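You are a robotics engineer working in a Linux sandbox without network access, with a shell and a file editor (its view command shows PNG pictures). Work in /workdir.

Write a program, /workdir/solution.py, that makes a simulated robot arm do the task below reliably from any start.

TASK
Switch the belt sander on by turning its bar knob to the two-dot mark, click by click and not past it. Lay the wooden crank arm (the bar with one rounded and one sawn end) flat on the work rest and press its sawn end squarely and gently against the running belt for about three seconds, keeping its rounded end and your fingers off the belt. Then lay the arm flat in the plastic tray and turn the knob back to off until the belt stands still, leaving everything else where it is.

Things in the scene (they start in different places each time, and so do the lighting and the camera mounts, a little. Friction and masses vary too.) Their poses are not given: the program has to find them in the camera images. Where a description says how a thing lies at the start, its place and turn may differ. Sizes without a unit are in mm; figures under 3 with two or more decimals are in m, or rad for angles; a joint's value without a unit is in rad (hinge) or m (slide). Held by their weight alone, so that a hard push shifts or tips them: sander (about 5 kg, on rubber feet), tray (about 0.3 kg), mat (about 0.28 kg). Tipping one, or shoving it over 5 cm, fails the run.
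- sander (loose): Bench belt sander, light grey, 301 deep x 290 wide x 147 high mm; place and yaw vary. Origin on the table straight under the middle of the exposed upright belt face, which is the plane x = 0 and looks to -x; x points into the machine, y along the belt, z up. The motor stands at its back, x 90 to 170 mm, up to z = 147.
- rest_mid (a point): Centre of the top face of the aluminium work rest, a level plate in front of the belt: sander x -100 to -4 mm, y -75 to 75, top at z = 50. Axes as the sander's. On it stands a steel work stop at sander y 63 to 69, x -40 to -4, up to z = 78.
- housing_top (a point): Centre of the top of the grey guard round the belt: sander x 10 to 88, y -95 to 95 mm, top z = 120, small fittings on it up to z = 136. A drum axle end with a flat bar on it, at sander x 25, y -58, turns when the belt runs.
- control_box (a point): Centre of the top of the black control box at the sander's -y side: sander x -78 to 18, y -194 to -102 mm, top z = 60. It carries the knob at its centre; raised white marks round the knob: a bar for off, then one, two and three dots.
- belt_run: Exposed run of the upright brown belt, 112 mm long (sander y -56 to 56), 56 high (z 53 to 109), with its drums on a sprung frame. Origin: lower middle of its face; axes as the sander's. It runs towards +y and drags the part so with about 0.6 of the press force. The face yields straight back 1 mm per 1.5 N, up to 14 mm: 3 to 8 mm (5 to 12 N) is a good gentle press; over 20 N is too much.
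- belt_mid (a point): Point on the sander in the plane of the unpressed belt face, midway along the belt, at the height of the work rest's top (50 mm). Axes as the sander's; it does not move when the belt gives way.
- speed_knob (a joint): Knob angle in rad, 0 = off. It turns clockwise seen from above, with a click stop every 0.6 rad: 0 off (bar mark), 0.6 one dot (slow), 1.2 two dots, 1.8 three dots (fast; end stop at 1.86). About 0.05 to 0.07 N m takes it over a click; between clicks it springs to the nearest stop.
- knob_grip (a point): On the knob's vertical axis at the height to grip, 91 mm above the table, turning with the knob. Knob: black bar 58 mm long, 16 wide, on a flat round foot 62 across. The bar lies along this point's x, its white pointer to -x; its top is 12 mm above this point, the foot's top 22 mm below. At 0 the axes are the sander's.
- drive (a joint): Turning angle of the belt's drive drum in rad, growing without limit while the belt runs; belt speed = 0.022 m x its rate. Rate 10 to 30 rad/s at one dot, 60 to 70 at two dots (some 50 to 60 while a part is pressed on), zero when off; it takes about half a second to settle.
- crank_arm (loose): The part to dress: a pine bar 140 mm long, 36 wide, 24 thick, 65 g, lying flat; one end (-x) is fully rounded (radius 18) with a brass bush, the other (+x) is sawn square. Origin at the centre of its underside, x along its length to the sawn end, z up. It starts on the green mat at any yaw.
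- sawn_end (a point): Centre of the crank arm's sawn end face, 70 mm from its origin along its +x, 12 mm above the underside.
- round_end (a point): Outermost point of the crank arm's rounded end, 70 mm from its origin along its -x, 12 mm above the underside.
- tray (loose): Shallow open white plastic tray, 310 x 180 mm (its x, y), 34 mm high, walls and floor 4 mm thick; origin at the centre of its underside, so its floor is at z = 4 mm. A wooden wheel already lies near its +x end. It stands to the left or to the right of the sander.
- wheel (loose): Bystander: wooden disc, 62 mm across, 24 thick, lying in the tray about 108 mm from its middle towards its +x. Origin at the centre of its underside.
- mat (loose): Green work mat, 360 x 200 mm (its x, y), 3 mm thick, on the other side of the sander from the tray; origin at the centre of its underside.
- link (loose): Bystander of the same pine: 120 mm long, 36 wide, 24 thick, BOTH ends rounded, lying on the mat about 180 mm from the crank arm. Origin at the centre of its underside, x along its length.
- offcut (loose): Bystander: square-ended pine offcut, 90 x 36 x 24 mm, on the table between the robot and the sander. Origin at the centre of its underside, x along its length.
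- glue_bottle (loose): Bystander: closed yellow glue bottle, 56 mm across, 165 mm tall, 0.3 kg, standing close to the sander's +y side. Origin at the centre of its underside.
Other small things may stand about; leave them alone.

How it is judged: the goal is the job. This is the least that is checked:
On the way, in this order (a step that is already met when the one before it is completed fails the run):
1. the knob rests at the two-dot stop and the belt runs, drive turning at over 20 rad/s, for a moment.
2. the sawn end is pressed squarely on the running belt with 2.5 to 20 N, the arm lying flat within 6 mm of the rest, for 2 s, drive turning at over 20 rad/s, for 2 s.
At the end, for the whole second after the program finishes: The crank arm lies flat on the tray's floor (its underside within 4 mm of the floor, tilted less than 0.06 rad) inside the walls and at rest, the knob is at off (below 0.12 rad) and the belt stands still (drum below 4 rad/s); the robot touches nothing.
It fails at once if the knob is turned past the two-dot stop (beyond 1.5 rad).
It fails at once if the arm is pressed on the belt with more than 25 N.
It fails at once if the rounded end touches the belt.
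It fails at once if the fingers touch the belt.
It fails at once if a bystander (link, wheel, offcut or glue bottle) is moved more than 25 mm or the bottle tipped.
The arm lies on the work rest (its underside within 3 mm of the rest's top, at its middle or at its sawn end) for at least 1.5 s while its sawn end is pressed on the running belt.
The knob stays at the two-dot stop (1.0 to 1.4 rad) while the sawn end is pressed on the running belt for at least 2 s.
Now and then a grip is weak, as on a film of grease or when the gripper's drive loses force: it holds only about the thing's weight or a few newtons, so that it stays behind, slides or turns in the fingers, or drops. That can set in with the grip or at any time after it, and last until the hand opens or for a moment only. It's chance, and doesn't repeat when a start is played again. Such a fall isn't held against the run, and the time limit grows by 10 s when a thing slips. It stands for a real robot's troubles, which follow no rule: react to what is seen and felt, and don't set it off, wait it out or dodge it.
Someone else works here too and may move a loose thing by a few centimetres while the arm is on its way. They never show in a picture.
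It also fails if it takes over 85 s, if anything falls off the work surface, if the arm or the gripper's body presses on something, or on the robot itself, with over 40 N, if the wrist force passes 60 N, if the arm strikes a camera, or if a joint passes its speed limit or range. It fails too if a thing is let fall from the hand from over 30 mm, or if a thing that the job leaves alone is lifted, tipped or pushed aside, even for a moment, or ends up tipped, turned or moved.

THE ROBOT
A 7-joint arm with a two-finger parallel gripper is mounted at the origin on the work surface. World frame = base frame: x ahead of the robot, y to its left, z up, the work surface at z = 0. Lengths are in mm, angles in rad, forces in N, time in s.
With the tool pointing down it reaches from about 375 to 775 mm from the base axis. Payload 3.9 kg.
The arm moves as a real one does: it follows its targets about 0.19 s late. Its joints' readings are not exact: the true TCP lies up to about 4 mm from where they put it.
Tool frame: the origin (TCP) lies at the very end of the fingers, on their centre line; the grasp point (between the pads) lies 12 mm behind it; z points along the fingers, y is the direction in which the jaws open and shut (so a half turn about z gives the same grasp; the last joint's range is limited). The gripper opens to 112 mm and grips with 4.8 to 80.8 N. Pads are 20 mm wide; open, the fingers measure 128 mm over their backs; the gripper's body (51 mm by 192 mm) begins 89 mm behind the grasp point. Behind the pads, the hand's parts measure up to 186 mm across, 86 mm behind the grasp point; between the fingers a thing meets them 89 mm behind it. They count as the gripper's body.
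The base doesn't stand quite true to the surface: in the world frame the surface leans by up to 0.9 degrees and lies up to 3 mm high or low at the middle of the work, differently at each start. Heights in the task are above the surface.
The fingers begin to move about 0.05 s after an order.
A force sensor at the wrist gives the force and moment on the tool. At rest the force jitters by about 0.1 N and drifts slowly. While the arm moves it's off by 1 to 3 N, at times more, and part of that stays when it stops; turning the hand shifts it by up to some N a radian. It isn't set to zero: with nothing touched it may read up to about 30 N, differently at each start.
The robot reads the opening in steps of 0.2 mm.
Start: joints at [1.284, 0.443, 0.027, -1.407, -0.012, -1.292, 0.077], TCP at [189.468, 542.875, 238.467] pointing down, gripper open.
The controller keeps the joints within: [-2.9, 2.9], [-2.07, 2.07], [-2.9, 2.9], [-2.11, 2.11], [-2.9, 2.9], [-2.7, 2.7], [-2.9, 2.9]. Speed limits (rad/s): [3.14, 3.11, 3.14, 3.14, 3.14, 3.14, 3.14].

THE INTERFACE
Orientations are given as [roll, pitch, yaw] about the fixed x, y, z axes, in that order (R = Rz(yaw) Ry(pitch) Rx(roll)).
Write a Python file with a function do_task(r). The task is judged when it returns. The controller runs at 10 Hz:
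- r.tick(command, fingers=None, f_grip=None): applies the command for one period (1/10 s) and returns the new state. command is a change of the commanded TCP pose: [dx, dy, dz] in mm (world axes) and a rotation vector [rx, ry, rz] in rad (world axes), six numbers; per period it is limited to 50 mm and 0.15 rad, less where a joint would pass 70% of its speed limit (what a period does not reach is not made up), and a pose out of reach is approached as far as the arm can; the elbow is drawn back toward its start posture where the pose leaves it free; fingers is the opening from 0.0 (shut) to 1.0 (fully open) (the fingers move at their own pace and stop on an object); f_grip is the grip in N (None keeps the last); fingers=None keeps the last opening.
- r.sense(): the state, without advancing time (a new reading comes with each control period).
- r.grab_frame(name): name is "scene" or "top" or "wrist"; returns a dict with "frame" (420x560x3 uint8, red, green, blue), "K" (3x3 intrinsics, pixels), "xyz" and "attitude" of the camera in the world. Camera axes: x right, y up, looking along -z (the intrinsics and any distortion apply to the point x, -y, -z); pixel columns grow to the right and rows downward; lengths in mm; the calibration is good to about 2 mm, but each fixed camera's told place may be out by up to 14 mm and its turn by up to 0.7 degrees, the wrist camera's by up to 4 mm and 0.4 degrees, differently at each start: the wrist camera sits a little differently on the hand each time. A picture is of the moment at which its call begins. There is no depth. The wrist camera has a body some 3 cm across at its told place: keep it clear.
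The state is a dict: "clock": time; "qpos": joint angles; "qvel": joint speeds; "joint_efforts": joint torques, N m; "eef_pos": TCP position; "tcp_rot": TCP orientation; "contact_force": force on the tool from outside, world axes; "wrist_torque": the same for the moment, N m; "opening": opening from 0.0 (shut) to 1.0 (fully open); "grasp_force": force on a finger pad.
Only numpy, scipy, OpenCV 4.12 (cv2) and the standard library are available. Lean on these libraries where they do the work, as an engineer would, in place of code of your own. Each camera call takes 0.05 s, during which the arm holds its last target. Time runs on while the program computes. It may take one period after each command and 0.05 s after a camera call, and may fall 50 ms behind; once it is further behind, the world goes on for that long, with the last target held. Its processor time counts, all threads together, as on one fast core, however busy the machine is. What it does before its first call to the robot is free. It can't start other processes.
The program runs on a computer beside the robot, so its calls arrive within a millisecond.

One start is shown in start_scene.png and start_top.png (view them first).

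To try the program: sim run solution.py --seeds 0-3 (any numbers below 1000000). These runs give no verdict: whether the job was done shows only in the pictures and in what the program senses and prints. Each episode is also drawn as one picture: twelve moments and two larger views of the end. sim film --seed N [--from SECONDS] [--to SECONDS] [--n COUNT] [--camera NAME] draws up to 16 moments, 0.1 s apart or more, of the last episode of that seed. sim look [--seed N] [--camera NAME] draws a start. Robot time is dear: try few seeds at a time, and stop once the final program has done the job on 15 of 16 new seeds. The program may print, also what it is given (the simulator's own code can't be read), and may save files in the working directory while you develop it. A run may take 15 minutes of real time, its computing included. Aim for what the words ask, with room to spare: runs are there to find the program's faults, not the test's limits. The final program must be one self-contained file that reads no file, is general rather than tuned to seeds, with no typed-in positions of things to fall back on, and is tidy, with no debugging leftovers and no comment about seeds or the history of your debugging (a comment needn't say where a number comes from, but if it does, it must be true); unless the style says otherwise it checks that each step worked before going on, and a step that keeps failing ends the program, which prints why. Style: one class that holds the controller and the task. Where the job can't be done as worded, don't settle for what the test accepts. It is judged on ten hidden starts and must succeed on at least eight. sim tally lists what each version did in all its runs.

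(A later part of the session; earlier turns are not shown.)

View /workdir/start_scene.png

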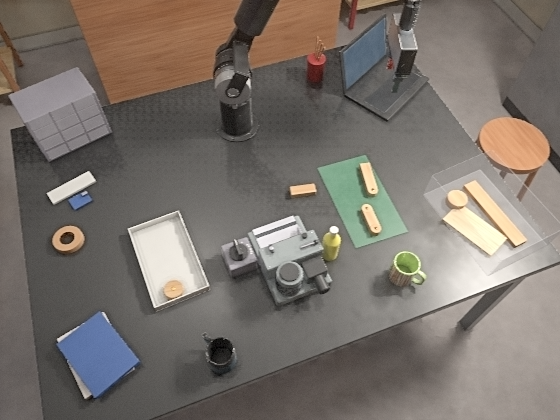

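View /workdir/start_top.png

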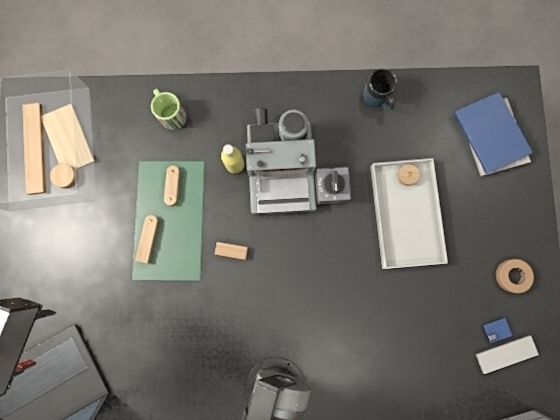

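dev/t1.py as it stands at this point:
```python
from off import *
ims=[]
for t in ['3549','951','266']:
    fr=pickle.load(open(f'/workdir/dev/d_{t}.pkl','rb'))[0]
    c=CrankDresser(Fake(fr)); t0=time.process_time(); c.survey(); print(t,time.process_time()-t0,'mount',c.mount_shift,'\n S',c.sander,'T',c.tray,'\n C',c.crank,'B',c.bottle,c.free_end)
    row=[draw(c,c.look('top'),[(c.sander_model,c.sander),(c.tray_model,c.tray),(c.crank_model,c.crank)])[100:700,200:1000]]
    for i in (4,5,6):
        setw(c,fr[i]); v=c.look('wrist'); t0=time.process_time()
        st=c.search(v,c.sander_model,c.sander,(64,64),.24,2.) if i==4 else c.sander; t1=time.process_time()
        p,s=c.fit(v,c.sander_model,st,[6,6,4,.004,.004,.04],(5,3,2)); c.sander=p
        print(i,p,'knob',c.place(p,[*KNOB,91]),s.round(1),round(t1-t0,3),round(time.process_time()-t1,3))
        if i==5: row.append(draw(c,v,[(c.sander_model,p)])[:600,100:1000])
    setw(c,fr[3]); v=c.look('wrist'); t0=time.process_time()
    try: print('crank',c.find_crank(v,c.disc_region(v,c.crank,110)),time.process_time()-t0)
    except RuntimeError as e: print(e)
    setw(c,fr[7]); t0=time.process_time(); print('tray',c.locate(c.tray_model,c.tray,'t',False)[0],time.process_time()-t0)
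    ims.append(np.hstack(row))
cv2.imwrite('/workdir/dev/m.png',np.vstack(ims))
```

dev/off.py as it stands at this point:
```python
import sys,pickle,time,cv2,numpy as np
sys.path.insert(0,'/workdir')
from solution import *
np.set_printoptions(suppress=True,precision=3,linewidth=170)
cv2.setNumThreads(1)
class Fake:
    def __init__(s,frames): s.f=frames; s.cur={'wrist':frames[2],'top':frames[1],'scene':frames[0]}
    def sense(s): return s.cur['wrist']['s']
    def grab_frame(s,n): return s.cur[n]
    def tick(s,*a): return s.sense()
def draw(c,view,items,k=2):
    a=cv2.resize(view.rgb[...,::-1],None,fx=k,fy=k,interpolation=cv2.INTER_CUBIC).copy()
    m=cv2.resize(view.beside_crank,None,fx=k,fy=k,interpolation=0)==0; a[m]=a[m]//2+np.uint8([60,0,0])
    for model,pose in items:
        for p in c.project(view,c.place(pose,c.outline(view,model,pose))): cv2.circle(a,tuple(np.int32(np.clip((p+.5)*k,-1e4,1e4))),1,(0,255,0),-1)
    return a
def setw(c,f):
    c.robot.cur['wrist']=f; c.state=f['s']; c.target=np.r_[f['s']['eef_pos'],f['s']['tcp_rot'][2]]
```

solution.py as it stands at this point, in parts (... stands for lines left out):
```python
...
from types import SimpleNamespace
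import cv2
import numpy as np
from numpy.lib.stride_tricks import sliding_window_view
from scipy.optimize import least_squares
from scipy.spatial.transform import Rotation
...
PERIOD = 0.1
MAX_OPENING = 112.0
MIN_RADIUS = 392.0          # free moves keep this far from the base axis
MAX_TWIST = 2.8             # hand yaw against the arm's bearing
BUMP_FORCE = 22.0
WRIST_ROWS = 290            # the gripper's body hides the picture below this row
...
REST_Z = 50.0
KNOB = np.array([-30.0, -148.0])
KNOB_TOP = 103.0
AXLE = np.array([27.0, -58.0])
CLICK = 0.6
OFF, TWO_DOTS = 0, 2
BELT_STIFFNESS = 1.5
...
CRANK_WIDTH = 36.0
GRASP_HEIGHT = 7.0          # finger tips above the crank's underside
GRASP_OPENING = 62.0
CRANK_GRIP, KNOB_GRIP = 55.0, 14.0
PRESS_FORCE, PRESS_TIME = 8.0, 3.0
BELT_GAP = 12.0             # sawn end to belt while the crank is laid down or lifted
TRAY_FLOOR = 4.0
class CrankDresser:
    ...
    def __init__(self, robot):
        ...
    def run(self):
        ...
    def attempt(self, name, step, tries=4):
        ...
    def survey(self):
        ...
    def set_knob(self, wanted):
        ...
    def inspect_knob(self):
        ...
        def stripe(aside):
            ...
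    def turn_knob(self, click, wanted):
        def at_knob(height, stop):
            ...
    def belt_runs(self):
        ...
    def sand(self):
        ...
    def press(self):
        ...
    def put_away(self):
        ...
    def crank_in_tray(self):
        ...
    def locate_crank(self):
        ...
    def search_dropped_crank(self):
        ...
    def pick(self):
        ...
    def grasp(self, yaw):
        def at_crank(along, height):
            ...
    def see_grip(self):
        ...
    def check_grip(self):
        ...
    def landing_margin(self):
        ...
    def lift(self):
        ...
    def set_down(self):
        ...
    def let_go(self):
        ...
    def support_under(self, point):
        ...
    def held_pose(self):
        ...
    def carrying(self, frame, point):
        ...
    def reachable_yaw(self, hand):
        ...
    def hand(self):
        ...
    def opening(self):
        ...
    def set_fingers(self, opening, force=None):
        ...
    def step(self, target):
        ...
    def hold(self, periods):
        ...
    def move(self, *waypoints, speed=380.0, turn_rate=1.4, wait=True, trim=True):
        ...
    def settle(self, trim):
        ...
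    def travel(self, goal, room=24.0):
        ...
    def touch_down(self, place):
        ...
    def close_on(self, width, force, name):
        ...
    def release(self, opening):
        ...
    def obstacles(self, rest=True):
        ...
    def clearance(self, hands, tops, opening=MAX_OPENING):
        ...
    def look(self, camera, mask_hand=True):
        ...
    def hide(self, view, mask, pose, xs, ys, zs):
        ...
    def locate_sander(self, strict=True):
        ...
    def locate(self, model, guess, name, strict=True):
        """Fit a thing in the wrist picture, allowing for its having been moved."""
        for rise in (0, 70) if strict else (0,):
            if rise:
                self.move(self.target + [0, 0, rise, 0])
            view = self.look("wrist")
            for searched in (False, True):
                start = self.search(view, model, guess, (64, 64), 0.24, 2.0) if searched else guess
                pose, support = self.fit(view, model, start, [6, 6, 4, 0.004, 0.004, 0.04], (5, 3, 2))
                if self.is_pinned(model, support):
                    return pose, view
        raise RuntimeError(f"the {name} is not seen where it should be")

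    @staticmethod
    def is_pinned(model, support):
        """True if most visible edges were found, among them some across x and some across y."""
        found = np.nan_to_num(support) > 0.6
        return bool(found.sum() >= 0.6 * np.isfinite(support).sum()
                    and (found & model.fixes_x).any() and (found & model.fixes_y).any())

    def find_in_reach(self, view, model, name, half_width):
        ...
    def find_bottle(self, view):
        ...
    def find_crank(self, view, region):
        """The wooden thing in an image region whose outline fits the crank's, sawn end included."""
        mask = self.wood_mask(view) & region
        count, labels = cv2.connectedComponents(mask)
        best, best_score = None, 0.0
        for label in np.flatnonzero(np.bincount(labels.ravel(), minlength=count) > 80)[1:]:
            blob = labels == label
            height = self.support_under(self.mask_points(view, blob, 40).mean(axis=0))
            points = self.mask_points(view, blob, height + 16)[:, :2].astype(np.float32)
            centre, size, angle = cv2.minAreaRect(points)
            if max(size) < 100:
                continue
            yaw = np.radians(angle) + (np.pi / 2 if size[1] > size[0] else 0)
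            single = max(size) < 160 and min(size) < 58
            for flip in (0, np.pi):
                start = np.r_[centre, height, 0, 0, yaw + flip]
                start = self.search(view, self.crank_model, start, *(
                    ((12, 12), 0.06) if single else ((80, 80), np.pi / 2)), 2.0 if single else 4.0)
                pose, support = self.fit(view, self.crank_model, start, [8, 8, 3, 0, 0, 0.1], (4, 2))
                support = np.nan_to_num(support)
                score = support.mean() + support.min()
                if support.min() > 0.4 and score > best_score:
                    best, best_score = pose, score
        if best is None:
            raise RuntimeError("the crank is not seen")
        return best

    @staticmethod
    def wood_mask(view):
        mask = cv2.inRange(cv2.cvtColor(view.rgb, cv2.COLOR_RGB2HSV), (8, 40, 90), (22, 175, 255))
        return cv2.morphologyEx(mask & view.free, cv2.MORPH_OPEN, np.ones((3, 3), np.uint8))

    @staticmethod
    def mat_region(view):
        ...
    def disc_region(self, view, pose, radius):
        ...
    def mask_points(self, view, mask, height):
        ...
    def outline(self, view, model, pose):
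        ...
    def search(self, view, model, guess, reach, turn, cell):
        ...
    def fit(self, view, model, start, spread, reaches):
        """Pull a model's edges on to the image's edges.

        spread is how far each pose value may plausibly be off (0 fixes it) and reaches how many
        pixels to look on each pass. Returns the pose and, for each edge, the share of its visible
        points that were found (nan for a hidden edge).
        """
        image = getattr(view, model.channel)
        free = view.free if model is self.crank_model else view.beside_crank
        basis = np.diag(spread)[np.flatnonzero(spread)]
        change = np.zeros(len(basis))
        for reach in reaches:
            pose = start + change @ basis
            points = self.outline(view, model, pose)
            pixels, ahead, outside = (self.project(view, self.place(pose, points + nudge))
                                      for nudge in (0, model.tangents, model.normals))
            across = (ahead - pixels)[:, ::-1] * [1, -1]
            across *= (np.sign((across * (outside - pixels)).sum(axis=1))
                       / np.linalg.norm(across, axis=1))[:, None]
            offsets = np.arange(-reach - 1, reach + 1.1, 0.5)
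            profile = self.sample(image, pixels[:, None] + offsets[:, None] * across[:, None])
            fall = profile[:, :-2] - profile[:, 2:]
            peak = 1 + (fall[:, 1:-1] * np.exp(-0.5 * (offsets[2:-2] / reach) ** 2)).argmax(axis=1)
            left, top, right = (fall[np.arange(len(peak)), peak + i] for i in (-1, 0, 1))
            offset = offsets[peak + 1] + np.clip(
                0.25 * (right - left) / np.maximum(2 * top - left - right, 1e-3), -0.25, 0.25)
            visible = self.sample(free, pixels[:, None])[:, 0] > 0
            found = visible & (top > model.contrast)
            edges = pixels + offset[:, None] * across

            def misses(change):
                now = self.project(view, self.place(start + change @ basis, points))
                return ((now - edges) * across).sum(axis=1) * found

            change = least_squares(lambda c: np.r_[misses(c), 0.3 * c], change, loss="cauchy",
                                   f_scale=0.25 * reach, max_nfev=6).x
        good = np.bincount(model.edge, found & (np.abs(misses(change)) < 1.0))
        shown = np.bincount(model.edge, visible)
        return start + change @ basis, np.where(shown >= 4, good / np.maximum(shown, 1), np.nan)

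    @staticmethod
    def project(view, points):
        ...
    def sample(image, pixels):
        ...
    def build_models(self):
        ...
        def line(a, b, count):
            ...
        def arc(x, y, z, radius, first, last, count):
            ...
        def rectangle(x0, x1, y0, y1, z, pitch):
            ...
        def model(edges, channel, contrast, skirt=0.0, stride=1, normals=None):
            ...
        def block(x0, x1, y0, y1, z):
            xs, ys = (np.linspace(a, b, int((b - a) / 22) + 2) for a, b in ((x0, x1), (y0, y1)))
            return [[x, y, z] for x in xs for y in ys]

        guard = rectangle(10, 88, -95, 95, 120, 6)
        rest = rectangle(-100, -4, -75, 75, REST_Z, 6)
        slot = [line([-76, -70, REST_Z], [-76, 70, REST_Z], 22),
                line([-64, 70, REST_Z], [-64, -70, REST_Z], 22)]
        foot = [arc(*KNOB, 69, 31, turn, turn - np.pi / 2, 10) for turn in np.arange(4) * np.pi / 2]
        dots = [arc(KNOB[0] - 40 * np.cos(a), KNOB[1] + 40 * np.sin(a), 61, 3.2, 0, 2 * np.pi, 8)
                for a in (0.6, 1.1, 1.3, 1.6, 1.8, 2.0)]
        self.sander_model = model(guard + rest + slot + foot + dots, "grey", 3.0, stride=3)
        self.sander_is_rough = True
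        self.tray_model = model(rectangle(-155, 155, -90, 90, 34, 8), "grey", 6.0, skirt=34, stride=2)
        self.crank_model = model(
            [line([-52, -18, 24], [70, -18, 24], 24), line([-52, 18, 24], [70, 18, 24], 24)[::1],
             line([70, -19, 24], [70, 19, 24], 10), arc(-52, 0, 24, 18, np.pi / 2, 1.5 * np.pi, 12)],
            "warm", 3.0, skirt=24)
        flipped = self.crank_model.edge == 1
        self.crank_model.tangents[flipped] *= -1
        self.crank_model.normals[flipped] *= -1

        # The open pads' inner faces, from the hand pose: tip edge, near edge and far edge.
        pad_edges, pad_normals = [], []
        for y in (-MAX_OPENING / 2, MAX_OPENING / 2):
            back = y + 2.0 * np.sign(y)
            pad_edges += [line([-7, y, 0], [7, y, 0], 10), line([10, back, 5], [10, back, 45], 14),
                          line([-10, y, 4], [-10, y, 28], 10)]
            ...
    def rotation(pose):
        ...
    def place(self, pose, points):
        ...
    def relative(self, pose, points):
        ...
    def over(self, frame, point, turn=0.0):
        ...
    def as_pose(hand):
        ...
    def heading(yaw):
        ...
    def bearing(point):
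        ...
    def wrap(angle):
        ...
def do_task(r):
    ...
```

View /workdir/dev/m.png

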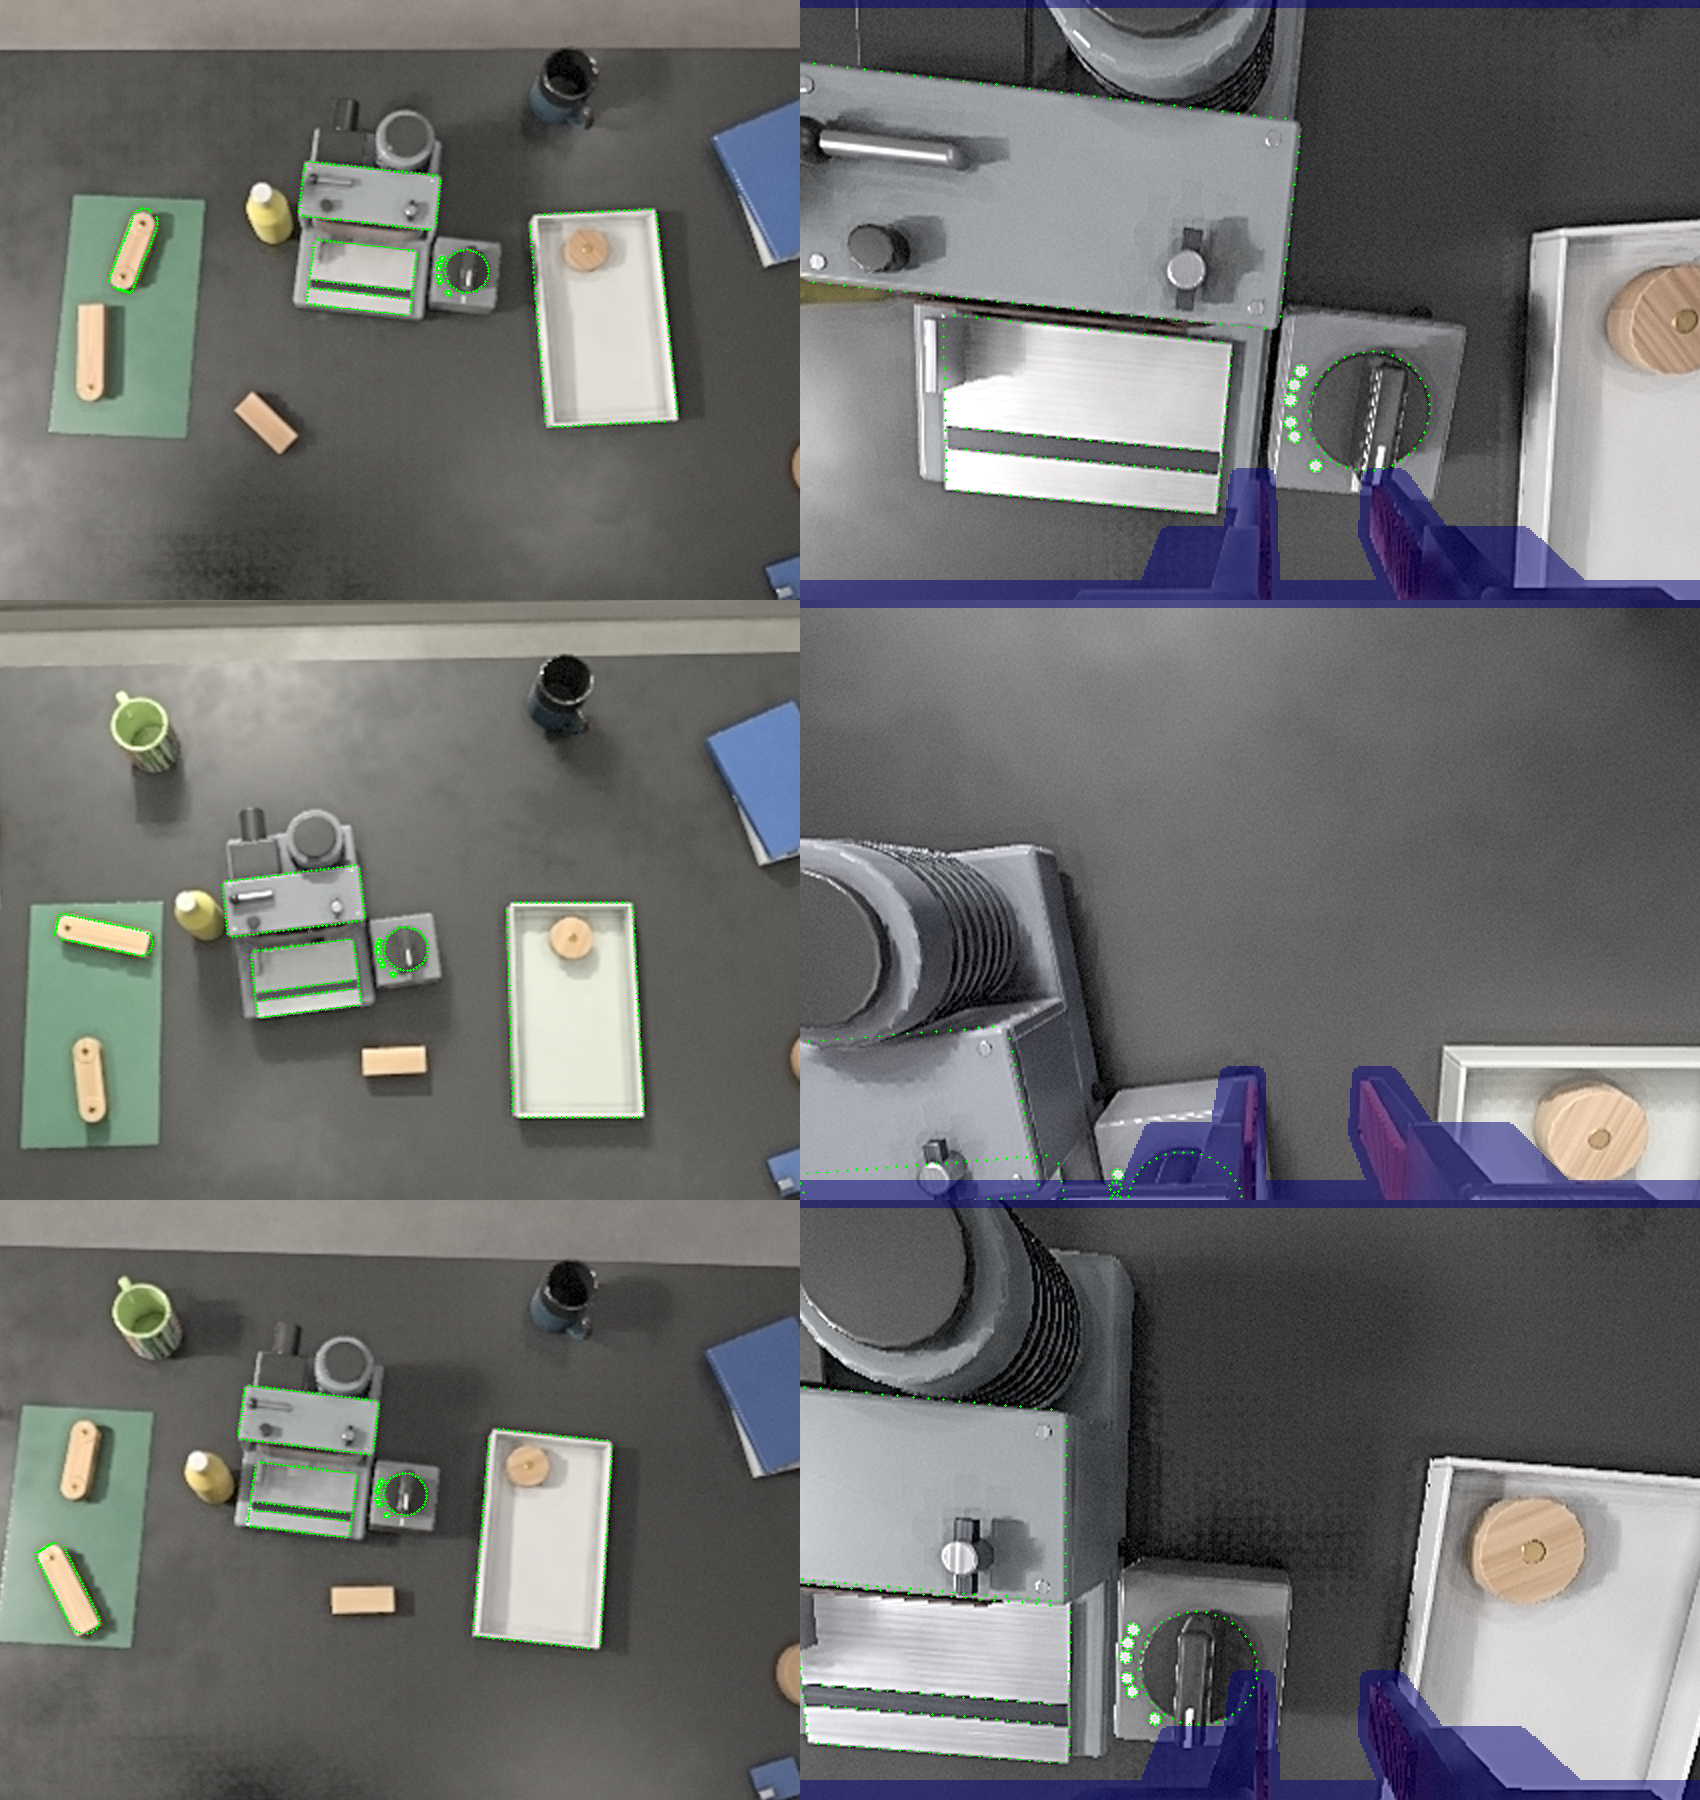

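```bash
cd /workdir; for s in $(seq 100 129); do p=$(sim look --seed $s --camera wrist | awk '{print $2}'); cp $p dev/wr_$s.png; done
python3 - <<'E'
import re
s=open('solution.py').read()
s=s.replace('''            change = least_squares(lambda c: np.r_[misses(c), 0.3 * c], change, loss="cauchy",
                                   f_scale=0.25 * reach, max_nfev=6).x
''','''            weight = np.ones(len(points))
            for scale in (0.5 * reach, 0.25 * reach, 0.2 * reach):
                change = least_squares(lambda c: np.r_[weight * misses(c), c], change, method="lm",
                                       ftol=1e-2).x
                weight = 1 / (1 + (misses(change) / scale) ** 2)
''')
s=s.replace('''                pose, support = self.fit(view, self.crank_model, start, [8, 8, 3, 0, 0, 0.1], (4, 2))
                support = np.nan_to_num(support)
                score = support.mean() + support.min()
                if support.min() > 0.4 and score > best_score:
''','''                pose, support = self.fit(view, self.crank_model, start, [8, 8, 2, 0, 0, 0.1], (4, 2))
                support = np.nan_to_num(support)
                bush = self.bush_evidence(view, pose)
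                score = support.mean() + 3 * bush
                if support.min() > 0.4 and bush > 0.04 and score > best_score:
''')
s=s.replace('''    @staticmethod
    def wood_mask''','''    def bush_evidence(self, view, pose):
        """How much darker the top is at the crank's one bush than anywhere on its sawn half."""
        x, y = np.meshgrid(np.arange(-60, 61, 1.5), np.arange(-6, 7, 1.5))
        top = self.sample(view.grey, self.project(view, self.place(pose, np.dstack([x, y, 0 * x + 24]))))
        darkest = cv2.blur(top, (3, 3)).min(axis=0)
        return (darkest[x[0] > 15].min() - darkest[x[0] < -44].min()) / np.median(top)

    @staticmethod
    def wood_mask''')
s=s.replace('''                pose, support = self.fit(view, model, start, [6, 6, 4,''','''                start = start * [1, 1, 1, 0, 0, 1]
                pose, support = self.fit(view, model, start, [6, 6, 4,''')
s=s.replace('''line([-52, 18, 24], [70, 18, 24], 24)[::1],''','''line([70, 18, 24], [-52, 18, 24], 24),''')
s=s.replace('''        flipped = self.crank_model.edge == 1
        self.crank_model.tangents[flipped] *= -1
        self.crank_model.normals[flipped] *= -1
''','')
open('solution.py','w').write(s)
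E
cd dev; export OMP_NUM_THREADS=1 OPENBLAS_NUM_THREADS=1; python3 t1.py
cat > t2.py <<'E'
from off import *
fr=pickle.load(open('/workdir/dev/d_3549.pkl','rb'))[0]
ims=[];M=[];P=[]
for s in range(100,148):
    f=[dict(x) for x in fr]; f[1]['frame']=cv2.imread(f'top_{s}.png')[...,::-1].copy()
    if s<130: f[2]['frame']=cv2.imread(f'wr_{s}.png')[...,::-1].copy()
    c=CrankDresser(Fake(f))
    try: c.survey()
    except RuntimeError as e: print(s,e); continue
    v=c.look('top')
    if s<130:
        w=c.look('wrist',False); m=w.R@c.mount_shift@c.rotation(c.as_pose(c.hand())); M.append(m)
        if s<108: P.append(draw(c,w,[(c.pad_model,c.as_pose(c.hand()))],3)[690:930,540:1380])
    print(s,c.sander[[0,1,5]],c.crank[[0,1,5]],'bush %.2f'%c.bush_evidence(v,c.crank),'bottle',c.relative(c.sander,c.bottle[:3])[:2].round(),c.relative(c.crank,c.bottle[:3])[:2].round(),c.free_end, c.tray[[0,1,5]])
    a=draw(c,v,[(c.sander_model,c.sander),(c.tray_model,c.tray)],1)
    cv2.circle(a,tuple(np.int32(c.project(v,c.place(c.crank,[70,0,24])))),4,(0,0,255),-1)
    ims.append(cv2.resize(a[80:300,90:470],None,fx=.8,fy=.8))
print(np.array(M).T,np.mean(M,0),np.std(M,0))
while len(ims)%6: ims.append(ims[0]*0)
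cv2.imwrite('m.png',np.vstack([np.hstack(ims[i:i+6]) for i in range(0,len(ims),6)]))
cv2.imwrite('a.png',np.vstack([np.hstack(P[i:i+2]) for i in range(0,len(P)-1,2)]))
E
python3 t2.py
```

View /workdir/dev/m.png

View /workdir/dev/a.png

```text
3549 0.25306040399999996 mount [-0.48  -2.642  3.112] 
 S [636.569 -33.848   0.706   0.      0.     -0.129] T [ 526.271 -379.168    1.821    0.       0.       0.035] 
 C [485.857 372.78    3.449   0.      0.      0.015] B [664.331  99.034   0.      0.      0.      0.   ] -1.0
4 [627.808 -29.061  -0.286   0.003   0.001  -0.103] knob [ 582.834 -173.476   90.304] [1.  0.9 1.  0.9 0.9 1.  1.  1.  1.  1.  0.2 0.4 0.6 0.4 1.  1.  1.  1.  1.  1. ] 0.032 0.025
5 [626.379 -29.382   1.344   0.008   0.003  -0.102] knob [ 581.724 -174.348   91.21 ] [1.  0.9 0.9 0.9 1.  0.9 0.4 1.  1.  1.  1.  1.  0.6 0.9 1.  1.  1.  1.  1.  1. ] 0.0 0.028
6 [626.798 -28.109   1.154   0.006   0.003  -0.095] knob [ 583.131 -173.206   91.293] [0.5 1.  nan 1.  1.  1.  nan nan nan nan 0.8 0.7 0.6 0.9 1.  1.  1.  0.9 1.  1. ] 0.0 0.028
crank [468.251 369.309   5.974   0.      0.      0.054] 0.04033434100000011
tray [ 522.704 -376.411   -1.234    0.002    0.001    0.059] 0.026507367999999865
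951 0.22893628500000007 mount [ 3.063 -2.06   2.708] 
 S [477.875  86.783  -0.21    0.      0.      0.102] T [ 376.254 -308.348    0.377    0.       0.      -0.015] 
 C [500.041 387.012   2.696   0.      0.      4.478] B [508.866 222.641   0.      0.      0.      0.   ] -1.0
4 [488.041  70.422  -0.966  -0.002   0.003   0.113] knob [475.136 -79.785  90.447] [0.6 0.2 0.8 0.8 0.8 0.1 nan nan nan 0.4 nan 0.4 0.7 nan 1.  1.  1.  1.  1.  1. ] 0.038 0.032
5 [490.66   69.991   0.608  -0.003   0.003   0.089] knob [474.119 -79.783  92.146] [0.8 0.6 nan nan nan 0.1 nan nan nan nan nan nan nan nan nan nan nan nan nan 1. ] 0.0 0.029
6 [490.66   69.991   0.608  -0.003   0.003   0.089] knob [474.119 -79.783  92.146] [nan nan nan nan nan nan nan nan nan nan nan nan nan nan nan nan nan nan nan nan] 0.0 0.017
crank [506.472 370.053   3.35    0.      0.      4.494] 0.03831908499999992
tray [ 377.764 -314.133    0.862    0.       0.      -0.008] 0.022342442000000018
266 0.2315861939999999 mount [-0.112 -3.088  2.027] 
 S [608.352  59.04    1.469   0.      0.     -0.105] T [ 509.577 -297.283    2.265    0.       0.      -0.093] 
 C [423.42  410.05    4.356   0.      0.      3.663] B [574.184 195.608   0.      0.      0.      0.   ] -1.0
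4 [593.885  58.659  -2.74    0.002   0.002  -0.088] knob [551.168 -86.358  87.982] [0.9 1.  1.  0.9 0.9 0.9 0.3 1.  0.9 1.  0.9 0.8 0.9 0.6 1.  1.  1.  1.  1.  1. ] 0.032 0.027
5 [593.647  58.682  -1.604   0.001   0.001  -0.085] knob [551.303 -86.362  89.248] [0.7 1.  nan 0.8 1.  0.1 0.5 1.  0.9 1.  0.8 0.5 0.6 nan 1.  1.  1.  0.8 0.9 1. ] 0.0 0.026
6 [592.277  58.262  -1.088   0.001   0.001  -0.075] knob [551.402 -87.198  89.771] [nan nan nan nan nan nan nan nan nan nan 0.8 nan nan nan nan nan nan nan nan nan] 0.0 0.031
the crank is not seen
tray [ 497.707 -298.016   -4.182   -0.      -0.      -0.081] 0.06708579299999995
100 [633.364  38.689  -0.101] [ 578.662 -348.607    1.612] bush 0.29 bottle [-43. 131.] [520. -47.] -1.0 [533.276 370.68    0.095]
101 [ 641.984 -115.558   -0.002] [399.691 257.929   5.043] bush 0.13 bottle [ 33. 134.] [316. 183.] -1.0 [ 525.493 -488.001   -0.058]
102 the tray is not seen
103 [540.583 -73.992   0.087] [ 522.045 -416.067    5.018] bush 0.41 bottle [-60. 133.] [-464.   91.] -1.0 [460.464 258.824   0.035]
104 [574.663  -0.364  -0.111] [ 385.301 -346.936    4.256] bush 0.26 bottle [ 34. 137.] [-535.    3.] -1.0 [464.654 341.173  -0.032]
105 [524.882 -73.458  -0.026] [494.545 260.24    6.213] bush 0.20 bottle [ 13. 133.] [  60. -197.] -1.0 [ 409.471 -461.912   -0.016]
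106 the tray is not seen
107 [616.511 -53.688   0.045] [431.598 296.798   0.498] bush 0.31 bottle [ -0. 127.] [  50. -282.] -1.0 [ 499.625 -403.897    0.087]
108 [622.247 -16.145  -0.078] [451.885 325.792   2.58 ] bush 0.17 bottle [-27. 136.] [-239.   91.] -1.0 [ 488.822 -380.403    0.041]
109 [650.519  -7.151  -0.083] [ 466.945 -358.504    4.213] bush 0.41 bottle [ 27. 131.] [-527.  -35.] -1.0 [565.578 314.822  -0.029]
110 [547.73  -57.974  -0.009] [ 516.662 -394.621    0.466] bush 0.32 bottle [ 45. 132.] [279. 383.] -1.0 [427.233 287.924   0.03 ]
111 the glue bottle is not seen
112 [682.498 -60.699  -0.139] [ 475.392 -445.959    5.488] bush 0.26 bottle [ -1. 131.] [-211.  520.] -1.0 [594.879 263.303  -0.073]
113 [505.863 -67.555   0.014] [524.185 301.326   1.277] bush 0.25 bottle [ 47. 134.] [-216.  -94.] -1.0 [ 406.87  -412.508   -0.075]
114 the tray is not seen
115 [547.95   -5.149   0.083] [486.279 311.429   5.583] bush 0.18 bottle [ 40. 132.] [186. -80.] -1.0 [ 431.688 -381.496   -0.016]
116 the glue bottle is not seen
117 [558.795 -27.64   -0.044] [421.269 364.103   3.152] bush 0.17 bottle [ 27. 128.] [-167.  267.] -1.0 [ 430.859 -377.79    -0.03 ]
118 the glue bottle is not seen
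119 [622.677  38.426  -0.093] [ 554.468 -324.906    2.093] bush 0.35 bottle [ 34. 131.] [ 368. -343.] -1.0 [515.986 348.95   -0.098]
120 the glue bottle is not seen
121 [561.818 -46.918   0.02 ] [396.882 337.163   0.149] bush 0.24 bottle [-29. 132.] [  94. -270.] -1.0 [ 448.355 -417.842   -0.019]
122 the tray is not seen
123 [615.662 -89.292  -0.092] [409.207 277.281   2.08 ] bush 0.17 bottle [  9. 135.] [-314.  -85.] -1.0 [ 512.75  -421.382   -0.06 ]
124 the tray is not seen
125 [603.775 -62.443  -0.065] [527.335 264.331   5.537] bush 0.13 bottle [  7. 139.] [195. -76.] -1.0 [ 489.124 -440.54     0.084]
126 the glue bottle is not seen
127 the glue bottle is not seen
128 the glue bottle is not seen
129 [ 556.044 -101.82     0.11 ] [577.288 242.395   4.903] bush 0.23 bottle [-36. 152.] [ 180. -110.] -1.0 [ 475.075 -465.915   -0.022]
130 the tray is not seen
131 the tray is not seen
132 [561.443  24.521   0.101] [ 394.94  -342.567    5.957] bush 0.43 bottle [-43. 135.] [-55. 507.] -1.0 [482.266 351.149   0.1  ]
133 [612.553  -9.71    0.025] [583.096 296.794   1.798] bush 0.25 bottle [-50. 132.] [-165.   63.] -1.0 [ 495.772 -372.42     0.075]
134 [544.087 -33.03    0.059] [ 541.917 -394.978    1.254] bush 0.35 bottle [  6. 136.] [473. 156.] -1.0 [422.156 310.806   0.031]
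135 [551.913 -29.369   0.112] [ 523.772 -377.901    3.98 ] bush 0.26 bottle [-10. 136.] [-361. -320.] -1.0 [443.512 301.969  -0.002]
136 [627.936 -87.993  -0.04 ] [616.18  242.071   3.723] bush 0.31 bottle [ 21. 139.] [ 73. 182.] -1.0 [ 532.738 -428.865   -0.075]
137 the tray is not seen
138 the glue bottle is not seen
139 [550.619  42.469  -0.144] [417.334 373.096   1.158] bush 0.22 bottle [-45. 133.] [-133. -176.] -1.0 [ 448.742 -309.081   -0.098]
140 the tray is not seen
141 [ 644.316 -109.494   -0.087] [638.098 212.673   4.966] bush 0.29 bottle [ 19. 133.] [194. -12.] -1.0 [ 529.07  -487.962   -0.058]
142 the glue bottle is not seen
143 [652.872 -70.998   0.039] [629.153 296.858   5.886] bush 0.27 bottle [ 40. 137.] [ 142. -189.] -1.0 [ 555.29  -469.266   -0.081]
144 the glue bottle is not seen
145 [ 487.642 -120.907   -0.07 ] [506.496 236.94    5.031] bush 0.14 bottle [ 43. 133.] [228. -40.] -1.0 [ 373.983 -470.371    0.06 ]
146 [544.84  -24.705  -0.059] [505.945 326.154   1.511] bush 0.31 bottle [-14. 131.] [-217.  -46.] -1.0 [ 415.614 -393.514    0.037]
147 [647.395  74.426   0.006] [ 447.185 -326.031    6.099] bush 0.31 bottle [-52. 128.] [ 49. 546.] -1.0 [539.082 392.338   0.049]
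[[ 2.349  1.362  1.245  1.382 -1.232 -0.482  2.37  -1.333  1.869 -1.112 -3.847 -2.24  -2.004  4.109 -2.744  0.126 -0.531  1.365]
 [-1.197 -0.211  1.238 -1.447  2.857  0.052 -1.083  3.182 -0.578  1.544  0.11  -0.94  -0.365 -0.053  1.681 -0.886  0.75  -2.584]
 [-3.855 -4.197 -3.261 -4.226 -3.771 -1.543 -1.07  -3.707 -5.039 -3.824 -3.481  0.833 -0.01  -5.681 -4.548 -3.812 -3.207 -2.101]] [ 0.036  0.115 -3.139] [2.043 1.471 1.669]
```

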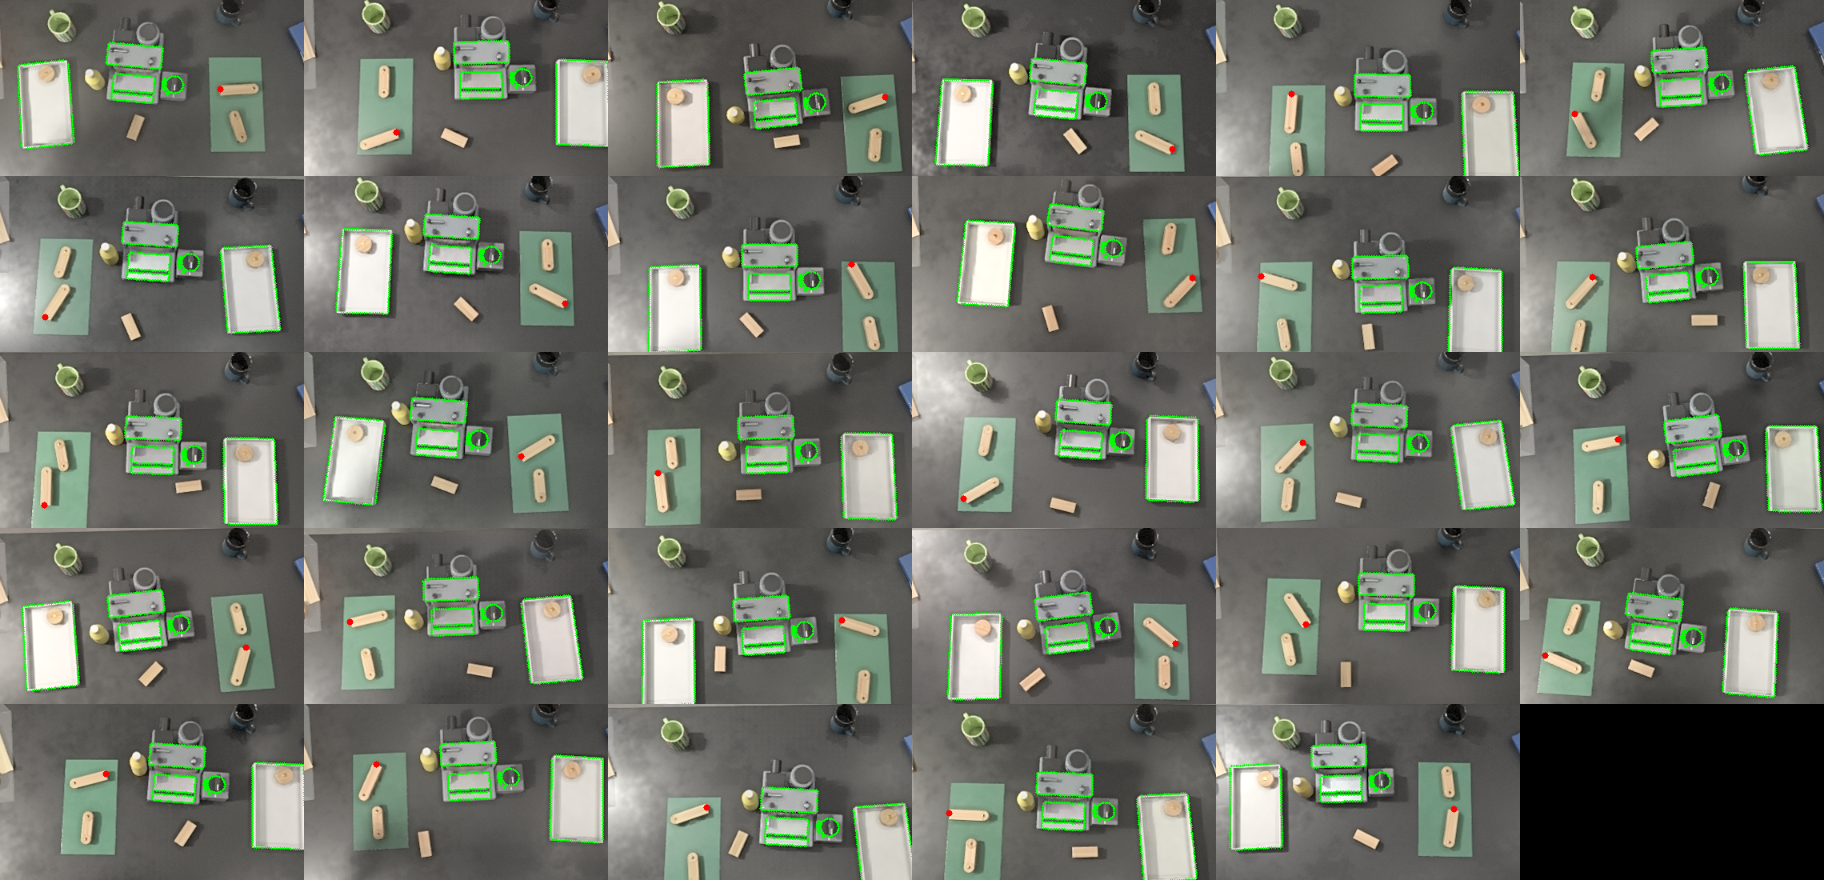

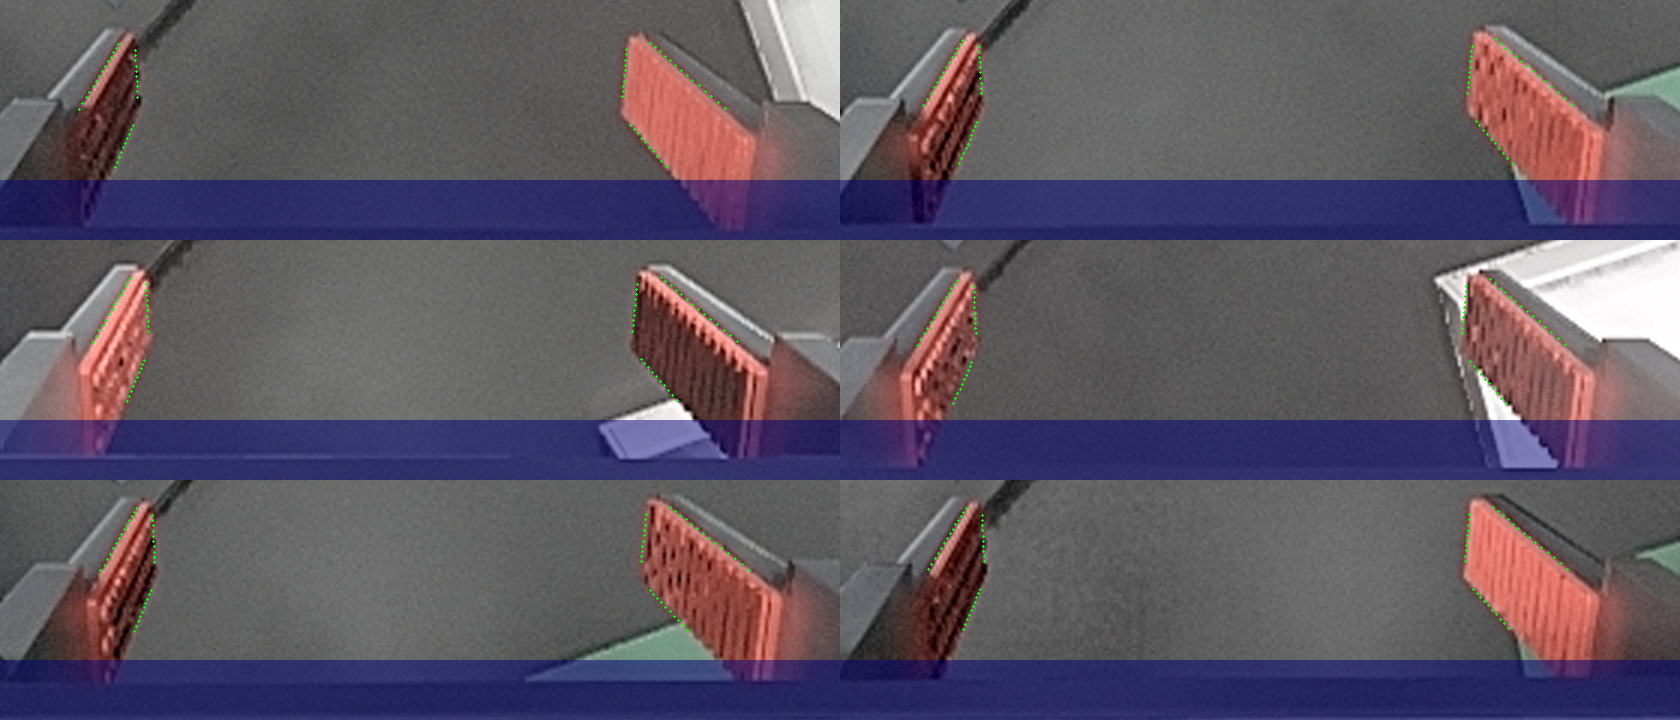

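```bash
cd /workdir; python3 - <<'E'
s=open('solution.py').read()
s=s.replace('''            pad_edges += [line([-7, y, 0], [7, y, 0], 10), line([10, back, 5], [10, back, 45], 14),
                          line([-10, y, 4], [-10, y, 28], 10)]''','''            pad_edges += [line([-7, y, 3], [7, y, 3], 10), line([10, back, 8], [10, back, 48], 14),
                          line([-10, y, 7], [-10, y, 31], 10)]''')
open('solution.py','w').write(s)
E
cd dev; cat > t3.py <<'E'
from off import *
fr=pickle.load(open('/workdir/dev/d_3549.pkl','rb'))[0]
ims=[]
for s in [102,106,111,114,116,118,120,122,124,126,127,130]:
    f=[dict(x) for x in fr]; f[1]['frame']=cv2.imread(f'top_{s}.png')[...,::-1].copy()
    c=CrankDresser(Fake(f)); v=c.look('top'); it=[]
    for m,w in ((c.sander_model,300),(c.tray_model,520)):
        st=c.search(v,m,np.array([540.,0,0,0,0,0]),(260,w),.42,5.); p,su=c.fit(v,m,st,[10,10,2,0,0,.1],(3,2)); it.append((m,p))
    hsv=cv2.cvtColor(v.rgb,cv2.COLOR_RGB2HSV); u=np.int32(c.project(v,c.place(it[0][1],[0,133,75])))
    q=hsv[u[1]-25:u[1]+25,u[0]-12:u[0]+8].reshape(-1,3); q=q[q[:,1]>60]
    print(s,su,np.percentile(q,[10,50,90],axis=0).T.ravel())
    ims.append(draw(c,v,it,1)[60:330,40:520])
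cv2.imwrite('m.png',np.vstack([np.hstack(ims[i:i+3]) for i in range(0,len(ims),3)]))
E
python3 t3.py
```

View /workdir/dev/m.png

```text
102 [1.  0.  1.  0.5] [ 25.   26.   26.   69.   97.  113.   96.7 177.  242. ]
106 [0.    0.455 0.    1.   ] [ 22.   23.   24.   75.  113.  129.7 108.  147.  199.1]
111 [0.684 1.    0.789 1.   ] [ 21.   22.   22.   70.  102.5 124.   86.7 143.  241.3]
114 [1.    0.091 1.    0.545] [ 26.   27.   27.   70.  109.  133.   59.5 114.  164.9]
116 [1.    1.    1.    0.864] [ 20.5  21.   22.   69.   95.  115.  110.  151.  195. ]
118 [1. 1. 1. 1.] [ 20.   21.   22.   69.  108.  128.   96.8 155.  244.2]
120 [0.053 1.    0.763 1.   ] [ 21.   21.   22.   72.  109.  132.  101.8 157.  235.2]
122 [0.    1.    0.211 0.955] [ 22.  23.  23.  67.  94. 110. 117. 144. 217.]
124 [0.  1.  0.5 1. ] [ 26.   27.   28.   69.7 103.  116.  114.  148.  218.3]
126 [0.789 1.    0.974 0.909] [ 20.   21.   21.   72.  104.  122.9 109.1 195.  253. ]
127 [0.132 1.    0.816 1.   ] [ 20.   21.   21.   69.  105.  123.  106.  148.  203.5]
130 [0.105 0.591 0.184 0.591] [ 26.   27.   28.   66.4  96.  119.   78.  157.  250. ]
```

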